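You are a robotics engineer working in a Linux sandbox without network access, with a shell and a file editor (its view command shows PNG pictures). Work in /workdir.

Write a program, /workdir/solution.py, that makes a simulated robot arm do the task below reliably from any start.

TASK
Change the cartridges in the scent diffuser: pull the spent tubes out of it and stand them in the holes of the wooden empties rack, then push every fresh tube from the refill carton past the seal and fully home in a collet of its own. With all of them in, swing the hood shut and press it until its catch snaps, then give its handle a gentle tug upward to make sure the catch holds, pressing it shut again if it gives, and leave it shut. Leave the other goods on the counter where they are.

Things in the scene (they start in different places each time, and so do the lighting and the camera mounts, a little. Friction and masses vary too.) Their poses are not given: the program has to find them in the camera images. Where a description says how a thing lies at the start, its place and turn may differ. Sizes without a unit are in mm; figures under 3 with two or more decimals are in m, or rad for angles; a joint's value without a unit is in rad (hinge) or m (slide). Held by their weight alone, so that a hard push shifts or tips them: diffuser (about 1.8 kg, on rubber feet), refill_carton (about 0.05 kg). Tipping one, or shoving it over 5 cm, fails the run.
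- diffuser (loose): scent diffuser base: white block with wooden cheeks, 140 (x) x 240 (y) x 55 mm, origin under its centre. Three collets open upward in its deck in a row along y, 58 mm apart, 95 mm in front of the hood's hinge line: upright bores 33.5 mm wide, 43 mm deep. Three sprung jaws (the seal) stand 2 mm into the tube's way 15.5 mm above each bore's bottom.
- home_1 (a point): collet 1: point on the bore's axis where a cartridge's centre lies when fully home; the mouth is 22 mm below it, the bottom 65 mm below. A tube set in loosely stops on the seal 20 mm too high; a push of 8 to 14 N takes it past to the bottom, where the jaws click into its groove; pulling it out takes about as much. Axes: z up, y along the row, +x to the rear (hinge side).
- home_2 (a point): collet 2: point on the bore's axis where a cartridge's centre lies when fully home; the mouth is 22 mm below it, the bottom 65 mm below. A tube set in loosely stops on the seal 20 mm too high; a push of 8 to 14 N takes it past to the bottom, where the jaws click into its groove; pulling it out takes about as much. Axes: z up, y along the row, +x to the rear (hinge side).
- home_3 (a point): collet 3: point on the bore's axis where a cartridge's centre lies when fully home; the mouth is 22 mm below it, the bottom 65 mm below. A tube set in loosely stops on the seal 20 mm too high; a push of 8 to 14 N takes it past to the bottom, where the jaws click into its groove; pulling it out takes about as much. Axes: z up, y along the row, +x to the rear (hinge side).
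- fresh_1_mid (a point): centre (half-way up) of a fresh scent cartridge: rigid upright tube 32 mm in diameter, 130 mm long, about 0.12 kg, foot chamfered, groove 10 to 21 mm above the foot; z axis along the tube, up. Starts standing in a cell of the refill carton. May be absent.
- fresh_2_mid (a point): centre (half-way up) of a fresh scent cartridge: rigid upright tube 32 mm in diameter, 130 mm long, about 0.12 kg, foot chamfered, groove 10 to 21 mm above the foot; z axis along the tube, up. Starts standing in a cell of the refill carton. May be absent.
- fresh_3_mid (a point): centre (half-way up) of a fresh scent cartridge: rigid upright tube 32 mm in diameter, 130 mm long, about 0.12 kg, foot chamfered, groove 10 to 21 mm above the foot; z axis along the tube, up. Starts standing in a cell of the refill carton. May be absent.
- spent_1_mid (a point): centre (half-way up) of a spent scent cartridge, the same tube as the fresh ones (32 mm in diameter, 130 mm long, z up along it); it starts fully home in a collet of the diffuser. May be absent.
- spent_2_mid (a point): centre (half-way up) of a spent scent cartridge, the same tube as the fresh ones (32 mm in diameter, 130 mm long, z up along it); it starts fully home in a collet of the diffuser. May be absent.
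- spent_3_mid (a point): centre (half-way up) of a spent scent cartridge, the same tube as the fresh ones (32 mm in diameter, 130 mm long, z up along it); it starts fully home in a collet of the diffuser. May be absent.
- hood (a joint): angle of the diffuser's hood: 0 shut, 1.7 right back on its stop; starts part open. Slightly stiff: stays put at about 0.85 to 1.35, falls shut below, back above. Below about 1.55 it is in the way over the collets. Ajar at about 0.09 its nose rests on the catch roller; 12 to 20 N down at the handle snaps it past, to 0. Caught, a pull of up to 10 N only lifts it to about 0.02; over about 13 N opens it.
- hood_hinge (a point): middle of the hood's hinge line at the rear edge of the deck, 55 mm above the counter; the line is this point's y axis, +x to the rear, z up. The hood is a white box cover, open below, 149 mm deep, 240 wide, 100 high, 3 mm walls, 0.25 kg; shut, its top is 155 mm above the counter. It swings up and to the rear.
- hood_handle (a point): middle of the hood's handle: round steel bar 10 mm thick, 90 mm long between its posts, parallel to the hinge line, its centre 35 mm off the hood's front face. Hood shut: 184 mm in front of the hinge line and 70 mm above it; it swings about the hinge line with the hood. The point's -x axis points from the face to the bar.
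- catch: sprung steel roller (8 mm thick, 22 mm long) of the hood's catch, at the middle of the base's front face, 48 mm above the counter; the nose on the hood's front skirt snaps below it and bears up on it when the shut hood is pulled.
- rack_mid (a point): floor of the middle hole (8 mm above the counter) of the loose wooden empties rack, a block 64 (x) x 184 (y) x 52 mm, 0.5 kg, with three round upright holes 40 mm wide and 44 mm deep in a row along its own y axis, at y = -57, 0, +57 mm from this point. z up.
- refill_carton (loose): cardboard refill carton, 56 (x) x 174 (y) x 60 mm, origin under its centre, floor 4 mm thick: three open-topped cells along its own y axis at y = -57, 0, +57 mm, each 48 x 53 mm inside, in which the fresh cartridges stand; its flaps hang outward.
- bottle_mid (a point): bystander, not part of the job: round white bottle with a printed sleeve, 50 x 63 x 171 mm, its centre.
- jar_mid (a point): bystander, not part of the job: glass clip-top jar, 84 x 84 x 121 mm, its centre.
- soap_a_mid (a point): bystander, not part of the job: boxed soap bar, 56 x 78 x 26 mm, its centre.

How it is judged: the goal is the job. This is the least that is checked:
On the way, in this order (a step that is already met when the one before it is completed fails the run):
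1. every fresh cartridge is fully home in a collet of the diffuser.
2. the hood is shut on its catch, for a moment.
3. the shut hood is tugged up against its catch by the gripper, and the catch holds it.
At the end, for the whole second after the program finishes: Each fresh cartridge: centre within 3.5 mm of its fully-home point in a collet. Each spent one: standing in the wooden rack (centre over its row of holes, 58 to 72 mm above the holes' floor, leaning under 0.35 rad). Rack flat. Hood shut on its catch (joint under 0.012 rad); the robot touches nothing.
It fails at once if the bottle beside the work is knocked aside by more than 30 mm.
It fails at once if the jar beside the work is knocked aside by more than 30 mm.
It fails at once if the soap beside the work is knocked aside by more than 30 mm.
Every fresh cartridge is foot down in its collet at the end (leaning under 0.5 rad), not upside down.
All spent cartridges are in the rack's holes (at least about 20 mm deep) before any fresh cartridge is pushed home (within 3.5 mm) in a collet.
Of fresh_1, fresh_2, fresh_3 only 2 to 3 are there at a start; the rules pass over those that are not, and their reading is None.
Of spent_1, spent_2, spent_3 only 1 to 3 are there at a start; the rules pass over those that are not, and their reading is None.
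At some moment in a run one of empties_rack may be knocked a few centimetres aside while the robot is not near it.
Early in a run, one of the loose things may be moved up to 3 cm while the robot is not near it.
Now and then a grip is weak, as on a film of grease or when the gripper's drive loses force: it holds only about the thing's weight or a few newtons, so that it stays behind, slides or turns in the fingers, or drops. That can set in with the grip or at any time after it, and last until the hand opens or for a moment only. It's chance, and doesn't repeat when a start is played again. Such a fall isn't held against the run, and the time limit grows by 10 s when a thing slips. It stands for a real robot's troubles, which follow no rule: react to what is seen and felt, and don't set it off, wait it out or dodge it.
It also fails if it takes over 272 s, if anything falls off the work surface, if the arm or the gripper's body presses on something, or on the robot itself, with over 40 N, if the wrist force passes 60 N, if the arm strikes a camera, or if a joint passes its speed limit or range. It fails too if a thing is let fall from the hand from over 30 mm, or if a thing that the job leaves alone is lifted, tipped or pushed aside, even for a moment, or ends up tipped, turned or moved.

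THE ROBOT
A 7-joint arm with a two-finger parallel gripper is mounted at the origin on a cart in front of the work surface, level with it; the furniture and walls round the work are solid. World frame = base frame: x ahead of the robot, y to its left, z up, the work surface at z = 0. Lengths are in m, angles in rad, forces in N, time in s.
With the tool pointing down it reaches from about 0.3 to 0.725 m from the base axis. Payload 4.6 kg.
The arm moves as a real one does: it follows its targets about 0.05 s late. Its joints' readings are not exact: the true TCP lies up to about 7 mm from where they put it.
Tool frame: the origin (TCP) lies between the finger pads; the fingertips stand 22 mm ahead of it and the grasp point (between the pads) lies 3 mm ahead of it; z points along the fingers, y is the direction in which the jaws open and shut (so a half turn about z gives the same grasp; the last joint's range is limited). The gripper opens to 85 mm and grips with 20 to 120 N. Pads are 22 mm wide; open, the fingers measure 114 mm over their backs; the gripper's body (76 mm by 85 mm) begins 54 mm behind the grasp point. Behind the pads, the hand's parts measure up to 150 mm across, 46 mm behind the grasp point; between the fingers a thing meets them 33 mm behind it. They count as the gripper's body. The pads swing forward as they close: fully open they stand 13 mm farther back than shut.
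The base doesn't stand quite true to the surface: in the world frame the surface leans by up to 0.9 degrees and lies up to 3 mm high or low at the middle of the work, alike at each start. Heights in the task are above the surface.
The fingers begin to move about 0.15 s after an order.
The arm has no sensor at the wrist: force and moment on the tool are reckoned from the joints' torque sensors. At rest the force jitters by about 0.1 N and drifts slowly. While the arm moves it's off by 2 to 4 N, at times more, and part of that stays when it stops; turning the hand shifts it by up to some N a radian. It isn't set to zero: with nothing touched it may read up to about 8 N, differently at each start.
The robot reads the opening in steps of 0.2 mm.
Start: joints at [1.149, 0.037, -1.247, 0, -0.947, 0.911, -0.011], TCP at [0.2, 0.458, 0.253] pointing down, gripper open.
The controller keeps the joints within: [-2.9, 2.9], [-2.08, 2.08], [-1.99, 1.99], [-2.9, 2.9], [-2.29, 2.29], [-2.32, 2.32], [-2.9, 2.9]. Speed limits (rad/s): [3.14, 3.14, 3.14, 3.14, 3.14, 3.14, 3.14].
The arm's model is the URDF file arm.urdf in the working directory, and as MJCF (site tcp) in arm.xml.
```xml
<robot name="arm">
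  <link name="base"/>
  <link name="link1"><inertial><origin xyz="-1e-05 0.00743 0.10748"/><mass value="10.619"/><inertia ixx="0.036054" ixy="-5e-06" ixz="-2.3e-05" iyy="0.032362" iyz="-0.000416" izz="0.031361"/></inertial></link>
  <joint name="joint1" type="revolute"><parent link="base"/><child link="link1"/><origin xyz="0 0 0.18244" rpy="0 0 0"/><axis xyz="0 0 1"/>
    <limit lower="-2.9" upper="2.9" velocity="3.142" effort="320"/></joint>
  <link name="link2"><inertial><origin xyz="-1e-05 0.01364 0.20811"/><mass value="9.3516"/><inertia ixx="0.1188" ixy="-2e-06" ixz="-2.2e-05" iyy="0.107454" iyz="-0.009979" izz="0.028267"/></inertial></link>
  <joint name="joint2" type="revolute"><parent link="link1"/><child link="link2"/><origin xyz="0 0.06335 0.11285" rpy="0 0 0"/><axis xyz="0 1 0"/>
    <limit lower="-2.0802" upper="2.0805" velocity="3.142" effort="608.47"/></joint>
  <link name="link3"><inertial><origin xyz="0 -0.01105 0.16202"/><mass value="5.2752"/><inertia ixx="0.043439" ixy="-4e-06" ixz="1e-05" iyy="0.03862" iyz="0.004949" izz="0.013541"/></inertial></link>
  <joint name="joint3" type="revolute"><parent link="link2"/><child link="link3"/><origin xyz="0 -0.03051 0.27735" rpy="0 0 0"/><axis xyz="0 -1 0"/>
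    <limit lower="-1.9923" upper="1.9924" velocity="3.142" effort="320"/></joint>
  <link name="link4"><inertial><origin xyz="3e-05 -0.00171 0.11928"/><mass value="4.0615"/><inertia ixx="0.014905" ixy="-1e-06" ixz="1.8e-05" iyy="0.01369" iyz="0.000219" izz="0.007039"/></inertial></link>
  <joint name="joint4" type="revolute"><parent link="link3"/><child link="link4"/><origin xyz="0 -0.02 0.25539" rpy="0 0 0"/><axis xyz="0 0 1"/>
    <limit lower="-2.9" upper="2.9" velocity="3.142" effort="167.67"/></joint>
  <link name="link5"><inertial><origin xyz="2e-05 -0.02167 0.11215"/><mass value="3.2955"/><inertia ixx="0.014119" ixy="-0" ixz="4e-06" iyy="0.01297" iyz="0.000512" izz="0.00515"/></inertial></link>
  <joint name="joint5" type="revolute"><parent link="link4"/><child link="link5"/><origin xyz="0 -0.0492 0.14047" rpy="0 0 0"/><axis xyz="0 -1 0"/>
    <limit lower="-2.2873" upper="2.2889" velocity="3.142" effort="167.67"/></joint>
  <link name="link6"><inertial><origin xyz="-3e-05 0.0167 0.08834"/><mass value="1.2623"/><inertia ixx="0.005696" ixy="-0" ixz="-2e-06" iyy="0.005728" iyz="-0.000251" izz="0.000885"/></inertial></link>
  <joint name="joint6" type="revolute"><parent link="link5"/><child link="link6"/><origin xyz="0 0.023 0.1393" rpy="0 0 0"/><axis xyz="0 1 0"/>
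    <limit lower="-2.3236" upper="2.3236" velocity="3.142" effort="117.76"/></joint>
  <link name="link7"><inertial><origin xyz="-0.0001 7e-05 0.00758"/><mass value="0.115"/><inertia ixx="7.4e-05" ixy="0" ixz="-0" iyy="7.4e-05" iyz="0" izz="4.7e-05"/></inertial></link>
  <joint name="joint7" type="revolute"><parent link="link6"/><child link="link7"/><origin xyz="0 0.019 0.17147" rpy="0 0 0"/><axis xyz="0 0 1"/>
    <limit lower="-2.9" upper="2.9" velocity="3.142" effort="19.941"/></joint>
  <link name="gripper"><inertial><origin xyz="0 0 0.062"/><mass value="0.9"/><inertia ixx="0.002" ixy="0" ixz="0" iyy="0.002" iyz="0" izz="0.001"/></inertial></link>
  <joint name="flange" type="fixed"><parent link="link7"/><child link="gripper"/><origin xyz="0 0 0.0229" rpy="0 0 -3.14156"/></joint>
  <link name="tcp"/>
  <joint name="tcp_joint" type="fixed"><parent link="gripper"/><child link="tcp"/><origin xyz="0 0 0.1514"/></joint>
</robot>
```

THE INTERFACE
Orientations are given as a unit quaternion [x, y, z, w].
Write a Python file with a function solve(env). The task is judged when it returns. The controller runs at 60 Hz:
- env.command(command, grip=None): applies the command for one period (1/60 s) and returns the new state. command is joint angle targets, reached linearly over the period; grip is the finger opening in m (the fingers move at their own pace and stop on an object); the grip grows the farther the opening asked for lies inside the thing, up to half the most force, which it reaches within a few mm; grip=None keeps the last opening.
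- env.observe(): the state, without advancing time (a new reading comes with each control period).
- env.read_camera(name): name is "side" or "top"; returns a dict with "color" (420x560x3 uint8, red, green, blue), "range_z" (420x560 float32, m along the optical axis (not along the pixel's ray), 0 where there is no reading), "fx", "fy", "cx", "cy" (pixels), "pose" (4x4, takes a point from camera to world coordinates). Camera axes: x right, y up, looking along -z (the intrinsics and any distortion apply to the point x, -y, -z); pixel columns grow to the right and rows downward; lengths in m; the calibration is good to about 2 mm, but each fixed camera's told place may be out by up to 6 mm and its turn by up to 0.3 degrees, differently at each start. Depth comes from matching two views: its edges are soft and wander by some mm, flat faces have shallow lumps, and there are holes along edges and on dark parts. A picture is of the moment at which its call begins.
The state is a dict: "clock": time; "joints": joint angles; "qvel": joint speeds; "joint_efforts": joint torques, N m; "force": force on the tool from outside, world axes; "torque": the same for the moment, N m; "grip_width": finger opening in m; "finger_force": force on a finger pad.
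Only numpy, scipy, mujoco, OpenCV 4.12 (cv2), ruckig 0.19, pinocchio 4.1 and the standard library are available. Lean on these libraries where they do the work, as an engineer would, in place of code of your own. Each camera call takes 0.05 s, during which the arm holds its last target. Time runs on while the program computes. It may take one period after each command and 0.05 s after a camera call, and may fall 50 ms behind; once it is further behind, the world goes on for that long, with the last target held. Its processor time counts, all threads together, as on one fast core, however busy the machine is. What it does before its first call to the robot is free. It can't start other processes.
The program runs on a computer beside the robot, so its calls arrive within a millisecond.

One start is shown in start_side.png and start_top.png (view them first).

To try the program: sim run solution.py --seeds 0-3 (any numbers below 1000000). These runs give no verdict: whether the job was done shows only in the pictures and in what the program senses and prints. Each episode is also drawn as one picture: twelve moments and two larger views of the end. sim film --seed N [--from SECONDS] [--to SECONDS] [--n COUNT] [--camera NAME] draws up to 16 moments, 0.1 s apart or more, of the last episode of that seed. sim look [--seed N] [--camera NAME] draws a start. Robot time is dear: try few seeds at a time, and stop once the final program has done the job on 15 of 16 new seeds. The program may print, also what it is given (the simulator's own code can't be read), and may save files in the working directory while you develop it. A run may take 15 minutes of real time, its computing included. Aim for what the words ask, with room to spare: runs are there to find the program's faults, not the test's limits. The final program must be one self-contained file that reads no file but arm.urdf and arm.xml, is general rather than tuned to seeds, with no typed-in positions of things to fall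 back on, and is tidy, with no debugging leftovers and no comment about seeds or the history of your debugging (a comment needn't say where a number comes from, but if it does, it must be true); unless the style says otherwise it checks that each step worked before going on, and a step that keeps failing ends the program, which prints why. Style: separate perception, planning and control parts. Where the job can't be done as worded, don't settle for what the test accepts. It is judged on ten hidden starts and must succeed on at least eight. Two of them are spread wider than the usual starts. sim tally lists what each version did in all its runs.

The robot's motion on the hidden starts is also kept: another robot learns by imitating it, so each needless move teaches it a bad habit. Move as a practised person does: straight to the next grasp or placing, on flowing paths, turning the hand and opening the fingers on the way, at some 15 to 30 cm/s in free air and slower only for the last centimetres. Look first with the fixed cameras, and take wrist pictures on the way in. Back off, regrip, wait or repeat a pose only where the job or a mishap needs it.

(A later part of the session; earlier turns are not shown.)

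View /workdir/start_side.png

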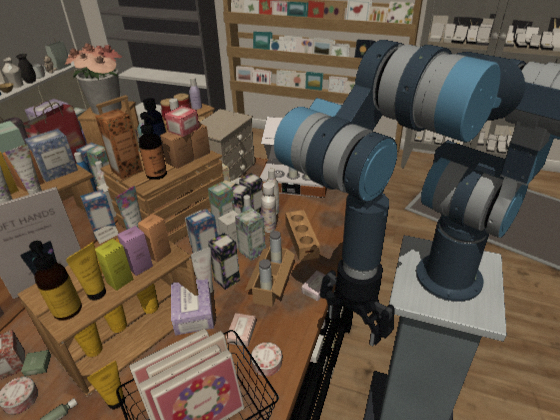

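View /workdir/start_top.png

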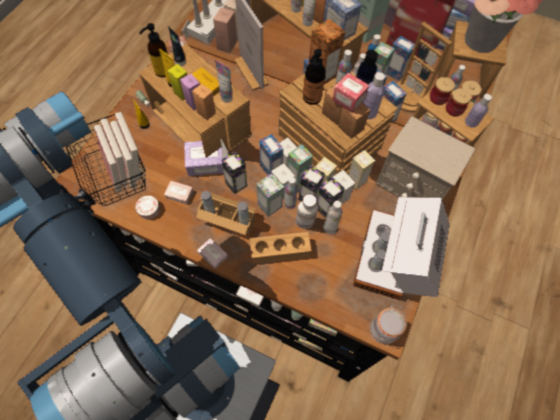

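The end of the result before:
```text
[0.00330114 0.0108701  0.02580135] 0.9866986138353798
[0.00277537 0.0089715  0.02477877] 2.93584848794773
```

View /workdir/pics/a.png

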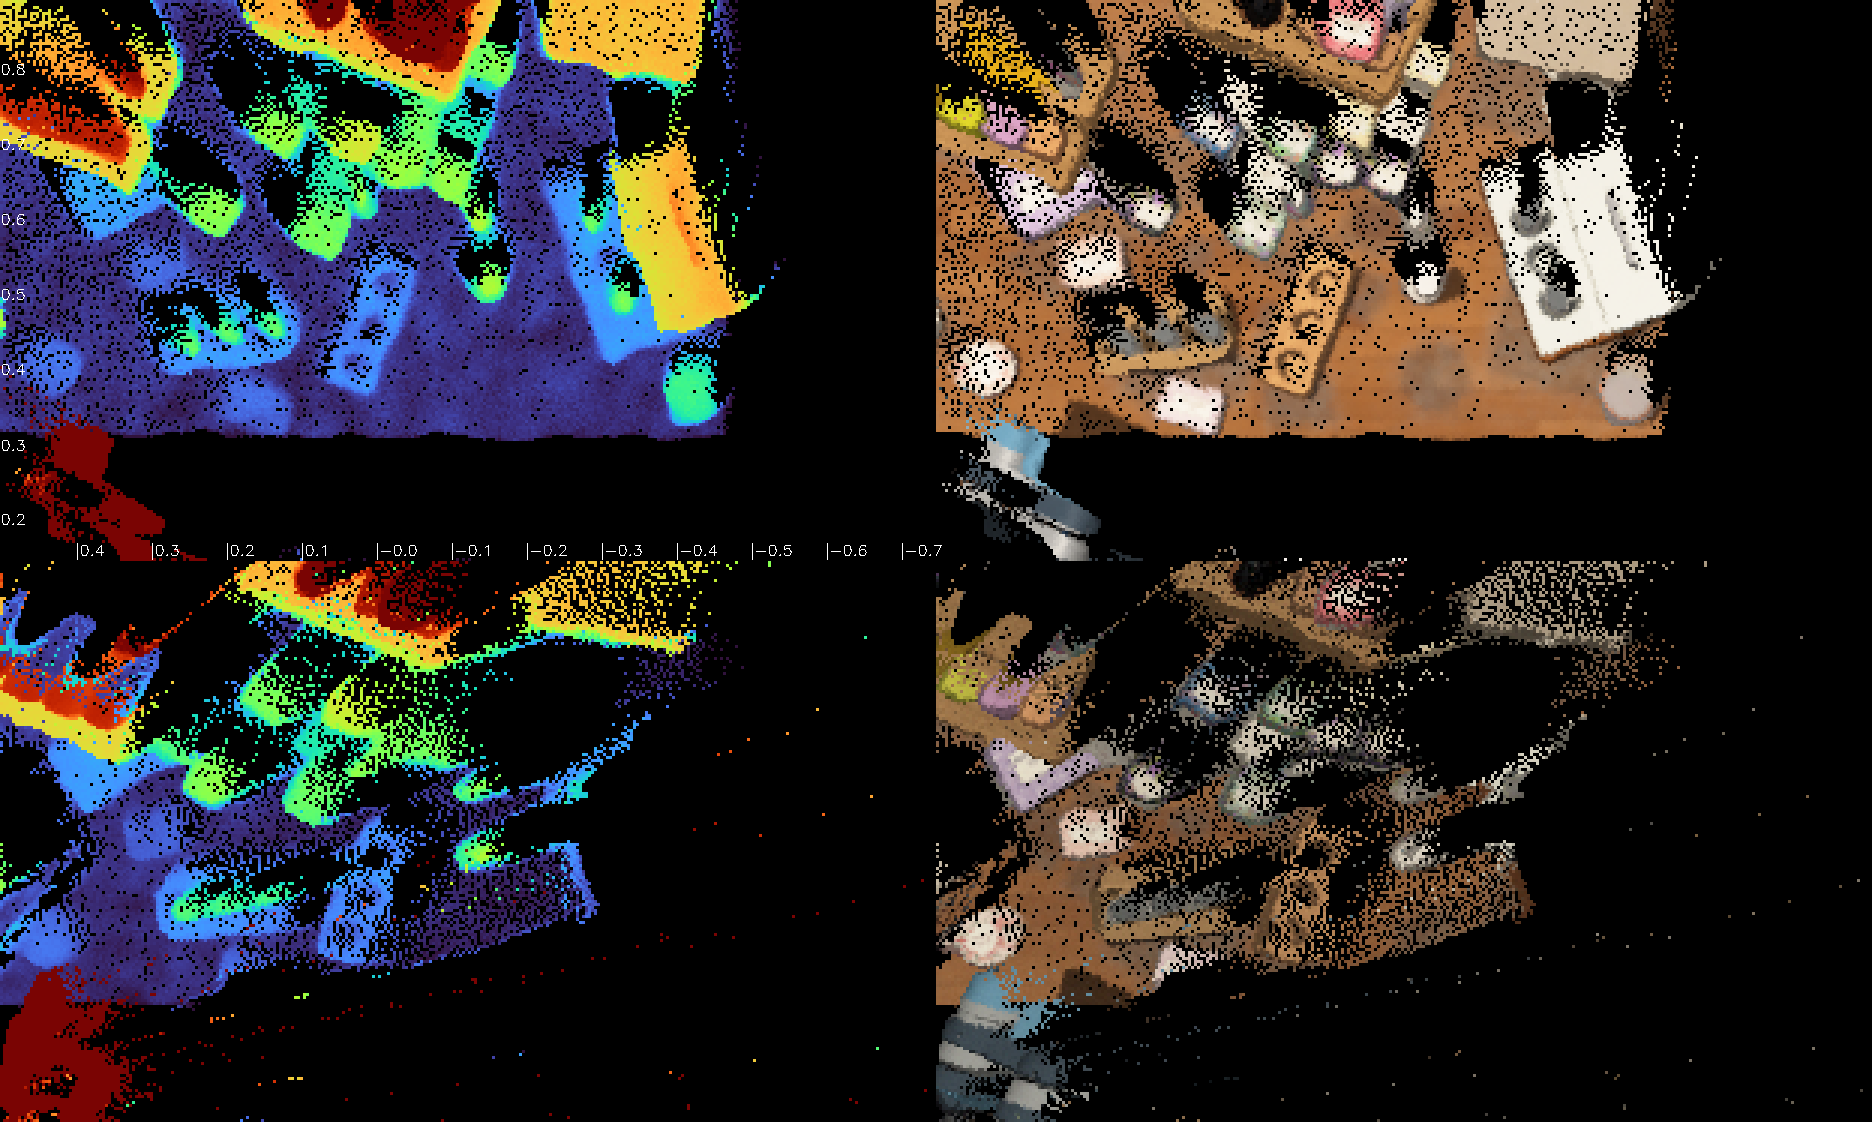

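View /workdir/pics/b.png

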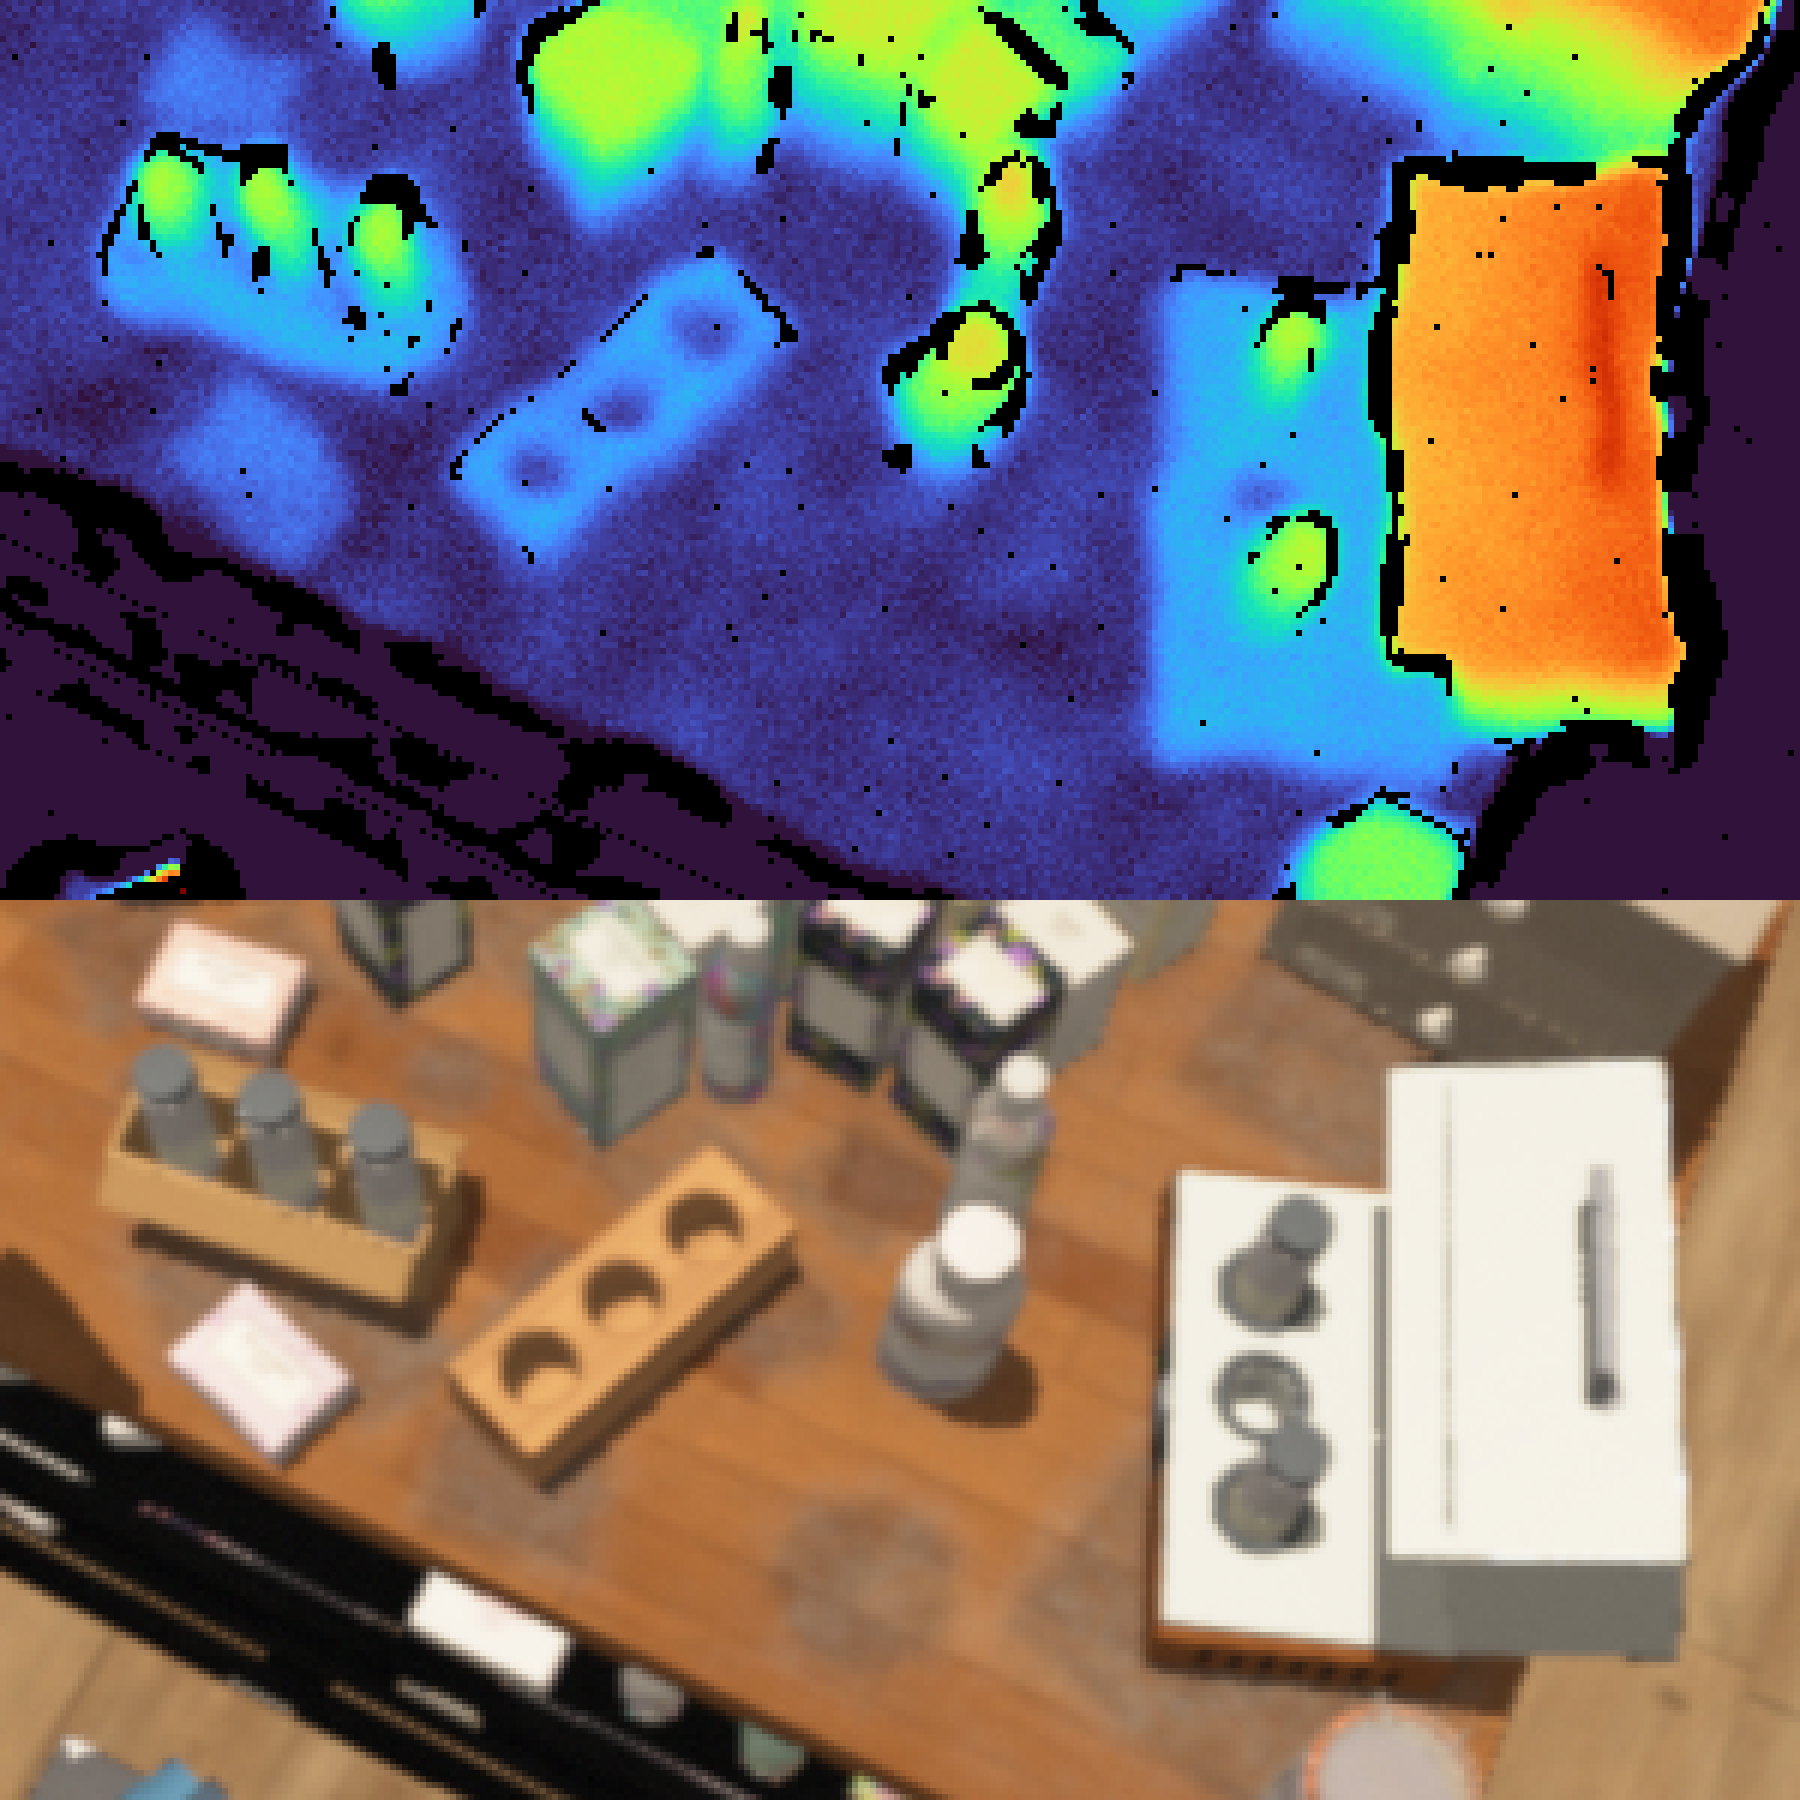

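```bash
cd /workdir; cat > v.py <<'E'
from u import *
np.set_printoptions(precision=4,suppress=True)
for s in range(16):
    d=load(s);o=[]
    for cam in('top','side'):
      for c in d[cam][:2]:
        P,m=cloud(c);P=P[m]
        k=(abs(P[:,2])<.03)&(P[:,0]>.3)&(P[:,0]<.9)&(abs(P[:,1])<.7);Q=P[k]
        A=np.c_[Q[:,0]-.5,Q[:,1],np.ones(len(Q))];w=np.ones(len(Q))
        for it in range(15):
            a=np.linalg.lstsq(A*w[:,None],Q[:,2]*w,rcond=None)[0];r=Q[:,2]-A@a
            w=np.clip(1-(r/max(.008,.03*.7**it))**2,0,1)
        o+=[np.degrees(a[0]),np.degrees(a[1]),a[2]*1e3]
    print(s,np.round(o,2))
d=load(0)
a=np.mean([c['range_z'] for c in d['top']],0)
ims=[]
for c in d['top']:
    P,m=cloud(c);ims.append(cv2.applyColorMap((np.clip((P[...,2]+.02)/.04,0,1)*255).astype(np.uint8),cv2.COLORMAP_TURBO))
cv2.imwrite('pics/a.png',np.hstack(ims))
E
python v.py; sim look --seed 0 --camera foo; sim look --seed 0
```

View /workdir/pics/a.png

```text
0 [ 0.53  0.1  -5.5   0.28  0.1  -5.31  1.18  0.43 -8.    1.36  0.34 -7.63]
1 [  0.57   0.38 -11.23   0.68   0.29 -10.6    1.73  -0.03  -7.71   1.92
   0.05  -9.03]
2 [  0.75   0.22  -1.97   0.52   0.27  -2.28   1.75   0.57 -12.49   1.69
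   0.55 -12.01]
3 [ 0.22 -0.12  2.8   0.26 -0.15  3.06  1.31 -0.46  4.41  1.4  -0.14  2.18]
4 [  0.37   0.03 -10.64   0.39   0.05 -10.23   1.39   0.4   -7.62   1.31
   0.29  -7.37]
5 [  0.56   0.1  -11.03   0.59   0.09 -10.93   1.45   0.41  -3.06   1.44
   0.53  -4.02]
6 [ 0.66 -0.06  0.14  0.58 -0.11  0.52  1.6  -0.2   3.12  1.81 -0.19  3.1 ]
7 [ 0.87  0.12 -1.99  0.68  0.24 -2.25  1.7   0.43  5.02  1.65  0.24  6.19]
8 [ 0.33  0.05  0.4   0.39 -0.    0.27  1.25 -0.52  3.69  1.37 -0.39  3.69]
9 [  0.82   0.11  -0.12   0.58   0.04  -0.33   1.18   0.25 -11.05   1.25
   0.21 -10.29]
10 [  0.66   0.35 -12.22   0.51   0.38 -11.65   1.37   0.22  -6.84   1.44
   0.15  -6.44]
11 [ 0.27  0.04 -6.83  0.49  0.13 -6.99  1.46  0.19 -0.11  1.73  0.23 -0.48]
12 [ 0.63  0.23  5.4   0.59  0.24  5.27  0.94 -0.08 -4.4   1.42 -0.08 -3.71]
13 [ 0.61  0.05 -4.6   0.62  0.04 -4.59  1.22  0.05  3.82  1.16  0.16  2.83]
14 [ 0.56  0.14  2.22  0.35  0.06  2.85  1.53  0.42 -4.19  1.44  0.14 -2.54]
15 [ 0.28  0.23 -6.64  0.45  0.24 -6.89  1.27  0.64 -4.26  1.18  0.59 -4.26]
picture: /workdir/pics/look_2.png
refused: cameras: side, top
```

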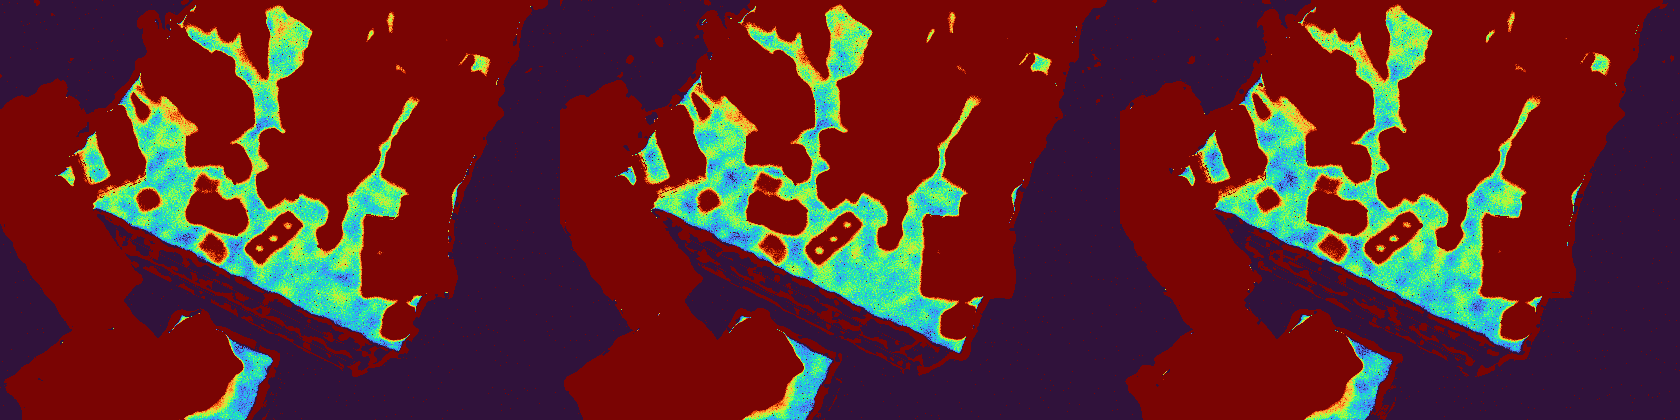

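```bash
cd /workdir; cat > p0.py <<'E'
import numpy as np, cv2
from scipy.spatial.transform import Rotation as Rot
def rz(a):
    c,s=np.cos(a),np.sin(a); return np.array([[c,-s,0],[s,c,0],[0,0,1.]])
class View:
    def __init__(s,c,T=np.eye(4)):
        s.f=c['fx'];s.c=np.array([c['cx'],c['cy']]);P=T@c['pose'];s.R=P[:3,:3];s.t=P[:3,3]
        s.color=c['color'].astype(np.float32);s.depth=c['range_z']
        v,u=np.mgrid[:420,:560]
        rays=np.stack([(u-s.c[0])/s.f,-(v-s.c[1])/s.f,-np.ones_like(u)],-1)@s.R.T
        s.P=(s.t+rays*s.depth[...,None]).astype(np.float32)
        s.valid=s.depth>0
        z=np.where(s.valid,s.P[...,2],0).astype(np.float32);w=s.valid.astype(np.float32)
        s.H=np.where(s.valid,z,cv2.blur(z,(5,5))/np.maximum(cv2.blur(w,(5,5)),1e-3)).astype(np.float32)
    def proj(s,p):
        q=(p-s.t)@s.R;d=-q[...,2]
        return np.stack([s.c[0]+s.f*q[...,0]/d,s.c[1]-s.f*q[...,1]/d],-1)
    def samp(s,im,uv,interp=cv2.INTER_LINEAR):
        sh=uv.shape[:-1];m=uv.astype(np.float32).reshape(-1,sh[-1],2)
        return cv2.remap(im,m,None,interp).reshape(sh+im.shape[2:])
def plane(cs):
    Qs=[]
    for c in cs:
        v=View(c);P=v.P
        k=v.valid&(abs(P[...,2])<.025)&(P[...,0]>.28)&(P[...,0]<.85)&(abs(P[...,1])<.6)
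        k=cv2.erode(cv2.morphologyEx(k.astype(np.uint8),cv2.MORPH_CLOSE,np.ones((3,3))),np.ones((9,9)))>0
        Qs.append(P[k&v.valid])
    Q=np.vstack(Qs).astype(float)
    A=np.c_[Q[:,0]-.5,Q[:,1],np.ones(len(Q))];w=np.ones(len(Q))
    for it in range(10):
        a=np.linalg.lstsq(A*w[:,None],Q[:,2]*w,rcond=None)[0];r=Q[:,2]-A@a
        w=np.clip(1-(r/max(.009,.03*.7**it))**2,0,1)
    R=Rot.from_rotvec([-a[1],a[0],0]).as_matrix()
    T=np.eye(4);T[:3,:3]=R;T[:3,3]=np.array([.5,0,0])-R@np.array([.5,0,a[2]])
    return T,a
RES=.004
def grid(h,x=(.25,.85),y=(-.6,.6),res=RES):
    X,Y=np.meshgrid(np.arange(*x,res),np.arange(*y,res),indexing='ij')
    return np.stack([X,Y,np.full_like(X,h)],-1)
def match(m,G,fn,rad,yaws):
    n=int(rad/RES);a=np.arange(-n,n+1)*RES;X,Y=np.meshgrid(a,a,indexing='ij');out=[]
    for yaw in yaws:
        c,s=np.cos(yaw),np.sin(yaw)
        k=fn(c*X+s*Y,-s*X+c*Y).astype(np.float32)
        r=cv2.filter2D(m.astype(np.float32),-1,k,borderType=cv2.BORDER_CONSTANT)
        i=np.unravel_index(r.argmax(),r.shape);out.append((r[i],*G[i][:2],yaw))
    return np.array(sorted(out,reverse=True))
def bal(p,n,wn=1.): return p/p.sum()-wn*n/n.sum()
def rack_t(x,y):
    r=np.hypot(x,y-np.clip(np.round(y/.057),-1,1)*.057);d=np.maximum(abs(x)-.032,abs(y)-.092)
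    return bal((d<-.003)&(r>.021),(d>.006)&(d<.018),.6)-.5*(r<.011)/(r<.011).sum()
def deck_t(x,y):
    return bal((x>-.068)&(x<-.04)&(abs(y)<.112)|(x>-.068)&(x<0)&(abs(y)<.112)&(abs(y)>.085),(x>-.095)&(x<-.076)&(abs(y)<.12)|(x>-.08)&(x<0)&(abs(y)>.126)&(abs(y)<.14))
def seg(a,b,step=.004):
    a=np.array(a,float);b=np.array(b,float);n=max(2,int(np.linalg.norm(b-a)/step))
    return np.stack([a+(b-a)*((np.arange(n)+.5)/n)[:,None],np.tile((b-a)/np.linalg.norm(b-a),(n,1))],1)
def circ(c,r,n=28):
    a=np.arange(n)*2*np.pi/n;z=0*a
    return np.stack([np.array(c)+r*np.c_[np.cos(a),np.sin(a),z],np.c_[-np.sin(a),np.cos(a),z]],1)
def rect(x0,x1,hy,z):
    c=[(x0,-hy,z),(x1,-hy,z),(x1,hy,z),(x0,hy,z)]
    return np.vstack([seg(c[i],c[(i+1)%4]) for i in range(4)])
def place(m,p):
    o=m@rz(p[2]).T;o[:,0,:2]+=p[:2];return o
def edgefit(v,model,p,spans=(4,3,2,1.5,1.5,1.5)):
    p=np.array(p,float)
    for sp in spans:
        m=model(p);uv=v.proj(m[:,0]);t=v.proj(m[:,0]+1e-3*m[:,1])-uv;t/=np.linalg.norm(t,axis=1)[:,None];n=np.c_[-t[:,1],t[:,0]]
        o=np.arange(-sp-.5,sp+.51,.25)
        pr=v.samp(v.color,uv[:,None]+o[None,:,None]*n[:,None],cv2.INTER_CUBIC)
        g=np.linalg.norm(pr[:,4:]-pr[:,:-4],axis=-1);o=o[2:-2]
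        pk=(g[:,1:-1]>=g[:,:-2])&(g[:,1:-1]>g[:,2:])
        i=(pk*np.sqrt(g[:,1:-1])*np.exp(-.5*(o[1:-1]/sp)**2)).argmax(1)+1;k=np.arange(len(i))
        a,b,c=g[k,i-1],g[k,i],g[k,i+1];r=o[i]+.25*np.clip(.5*(a-c)/np.minimum(a-2*b+c,-1e-6),-1,1)
        w0=pk[k,i-1]*np.clip((b-4)/20,0,1)*(v.samp(v.H,uv[None])[0]<m[:,0,2]+.04)
        J=np.stack([((v.proj(model(p+1e-4*e)[:,0])-uv)*n).sum(1)/1e-4 for e in np.eye(len(p))],1)
        d=np.zeros(len(p))
        for it in range(5):
            w=w0/(1+((r-J@d)/(sp/4))**2)
            d=np.linalg.solve(J.T@(J*w[:,None])+1e-3*np.eye(len(p)),J.T@(w*r))
        p+=d
    return p,(w0*(abs(r-J@d)<.6)).mean()
RACK=np.vstack([rect(-.032,.032,.092,.052)]+[circ((0,y,.052),.02) for y in(-.057,0,.057)])
def hood(m,th):
    o=m@Rot.from_rotvec([0,th,0]).as_matrix().T;o[:,0]+=[.07,0,.055];return o
c=[(-.149,-.12,0),(-.149,.12,0),(-.149,.12,.1),(-.149,-.12,.1)]
HOOD=np.vstack([seg(c[i],c[(i+1)%4]) for i in range(4)])
DECK=np.vstack([seg((-.07,-.112,.055),(-.07,.112,.055)),seg((-.07,-.112,.055),(.03,-.112,.055)),seg((-.07,.112,.055),(.03,.112,.055))]+[circ((-.025,y,.055),.024) for y in(-.058,0,.058)])
def hood_angle(v,p):
    Y,Z=np.meshgrid(np.linspace(-.1,.1,15),np.linspace(.012,.088,6));F=np.stack([np.full(Y.size,-.149),Y.ravel(),Z.ravel()],1)[:,None]
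    ths=np.arange(0,1.75,.025);P=np.stack([place(hood(F,t),p)[:,0] for t in ths])
    sc=np.exp(-((v.samp(v.H,v.proj(P))-P[...,2])/.012)**2).mean(1)
    return ths[sc.argmax()],sc.max()
def draw(im,v,m,S,col=(0,0,255)):
    for u in v.proj(m[:,0]): cv2.circle(im,tuple(np.round(((u+.5)*S-.5)*4).astype(int)),3,col,-1,cv2.LINE_AA,2)
E
cat > v.py <<'E'
from u import *
from p0 import *
import time
np.set_printoptions(precision=4,suppress=True)
ims=[];dk=[];rk=[];hd=[];res={}
for s in range(16):
    d=load(s);t0=time.time();T,a=plane(d['top']);v=View(d['top'][0],T)
    G=grid(.052);uv=v.proj(G);H=v.samp(v.H,uv);C=v.samp(v.color,uv)
    sat=1-C.min(-1)/np.maximum(C.max(-1),1)
    on=np.exp(-((H-.05)/.016)**2)
    r=match(on*(sat>.25),G,rack_t,.12,np.arange(0,np.pi,np.pi/36))
    pr,qr=edgefit(v,lambda p:place(RACK,p),r[0,1:])
    dd=match(on*(sat<.25),G,deck_t,.17,np.arange(-np.pi,np.pi,np.pi/36))
    th,sc=hood_angle(v,dd[0,1:])
    mdl=lambda p:place(np.vstack([DECK,hood(HOOD,p[3])]),p)
    pd,qd=edgefit(v,mdl,[*dd[0,1:],th])
    print(s,np.degrees(a[:2]),r[0],pr,round(qr,2),dd[0,0].round(2),round(th,2),round(sc,2),pd,round(qd,2),round(time.time()-t0,2))
    S=4;im=cv2.resize(d['top'][0]['color'][...,::-1],None,fx=S,fy=S,interpolation=cv2.INTER_CUBIC)
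    draw(im,v,place(RACK,pr),S);draw(im,v,mdl(pd),S);ims.append(im[160*S:320*S,230*S:470*S])
    g=grid(.055,(-.1,.1),(-.14,.14),.0005);g2=g@rz(pd[2]).T+[*pd[:2],0];dk.append(v.samp(v.color,v.proj(g2),cv2.INTER_CUBIC))
    g=grid(0,(-.05,.15),(-.14,.14),.0005);g=np.stack([0*g[...,0]-.149,g[...,1],g[...,0]],-1);g2=place(hood(g.reshape(-1,1,3),pd[3]),pd).reshape(g.shape);hd.append(v.samp(v.color,v.proj(g2),cv2.INTER_CUBIC))
    res[s]=(T,pr,pd)
pickle.dump(res,open('data/res.pkl','wb'))
cv2.imwrite('pics/a.png',np.vstack([np.hstack(ims[i:i+2]) for i in(0,2,10)]))
cv2.imwrite('pics/b.png',np.vstack([np.hstack([np.median(dk,0),np.median(hd,0),dk[13]]),np.hstack([dk[10],hd[10],dk[5]])])[...,::-1].clip(0,255).astype(np.uint8))
E
python v.py
```

View /workdir/pics/a.png

View /workdir/pics/b.png

```text
0 [0.2492 0.066 ] [0.8231 0.462  0.004  1.2217] [0.4654 0.0038 1.1921] 0.92 0.82 1.23 0.84 [ 0.5628 -0.3314 -1.2445  1.284 ] 0.72 0.82
1 [0.1889 0.3041] [0.8018 0.486  0.24   0.2618] [0.4896 0.2417 0.3099] 0.89 0.74 1.0 0.86 [ 0.5692 -0.274  -1.1958  1.0294] 0.7 0.8
2 [0.3468 0.1898] [0.735  0.462  0.264  0.8727] [0.4647 0.2694 0.7843] 0.98 0.72 1.18 0.83 [ 0.5716 -0.3526 -1.4018  1.2107] 0.68 0.76
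3 [-0.0515 -0.1563] [0.7493 0.434  0.048  2.618 ] [0.4386 0.0526 2.5598] 0.88 0.82 1.05 0.85 [ 0.4786 -0.2621 -0.8893  1.042 ] 0.76 0.72
4 [0.0389 0.1059] [0.8189 0.442  0.008  3.0543] [0.4466 0.0111 3.05  ] 0.88 0.85 1.12 0.87 [ 0.5133 -0.2693 -0.6453  1.1802] 0.7 0.73
5 [0.3437 0.0751] [0.8735 0.438  0.324  1.6581] [0.4412 0.3283 1.6983] 0.9 0.85 1.23 0.85 [ 0.4889 -0.2299 -1.0767  1.3198] 0.69 0.71
6 [ 0.3967 -0.0757] [ 0.8023  0.434  -0.064   2.5307] [ 0.4375 -0.062   2.5325] 0.89 0.79 1.08 0.82 [ 0.4994 -0.2505 -0.9892  1.046 ] 0.77 0.67
7 [0.5259 0.1125] [0.7592 0.45   0.224  1.0472] [0.4514 0.2293 1.0473] 0.88 0.87 1.1 0.86 [ 0.548  -0.3315 -0.9198  1.1041] 0.77 0.66
8 [ 0.1625 -0.0022] [0.8042 0.418  0.056  1.8326] [0.4191 0.056  1.8472] 0.89 0.87 1.0 0.87 [ 0.4729 -0.2387 -0.7638  1.0486] 0.73 0.65
9 [0.4246 0.057 ] [0.7776 0.462  0.012  2.8798] [0.469  0.0133 2.8369] 0.91 0.82 1.05 0.86 [ 0.5644 -0.2828 -1.2247  1.0835] 0.67 0.63
10 [0.1751 0.3808] [ 0.7345  0.43   -0.032   2.7053] [ 0.4331 -0.0282  2.6804] 0.83 0.84 1.23 0.92 [ 0.5204 -0.2761 -0.4427  1.2956] 0.72 0.65
11 [0.2295 0.1061] [ 0.7674  0.406  -0.04    2.9671] [ 0.4128 -0.0366  2.9876] 1.0 0.74 1.03 0.87 [ 0.5508 -0.3135 -1.4922  1.0557] 0.68 0.6
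12 [0.509  0.2348] [0.7867 0.43   0.272  0.4363] [0.4329 0.2751 0.431 ] 0.91 0.75 1.12 0.87 [ 0.4825 -0.2197 -1.0416  1.12  ] 0.79 0.54
13 [0.3752 0.0006] [ 0.7315  0.45   -0.068   1.9199] [ 0.4539 -0.0659  1.8942] 0.89 0.82 1.28 0.89 [ 0.5001 -0.237  -0.8097  1.3284] 0.74 0.52
14 [0.2924 0.0463] [0.7473 0.418  0.34   1.7453] [0.4236 0.3466 1.6605] 0.91 0.76 1.2 0.85 [ 0.5851 -0.3007 -1.2047  1.2209] 0.65 0.56
15 [0.1952 0.2459] [0.819  0.426  0.248  1.1345] [0.4308 0.2527 1.1133] 0.9 0.9 1.0 0.86 [ 0.5048 -0.2913 -0.6728  1.0385] 0.77 0.58
```

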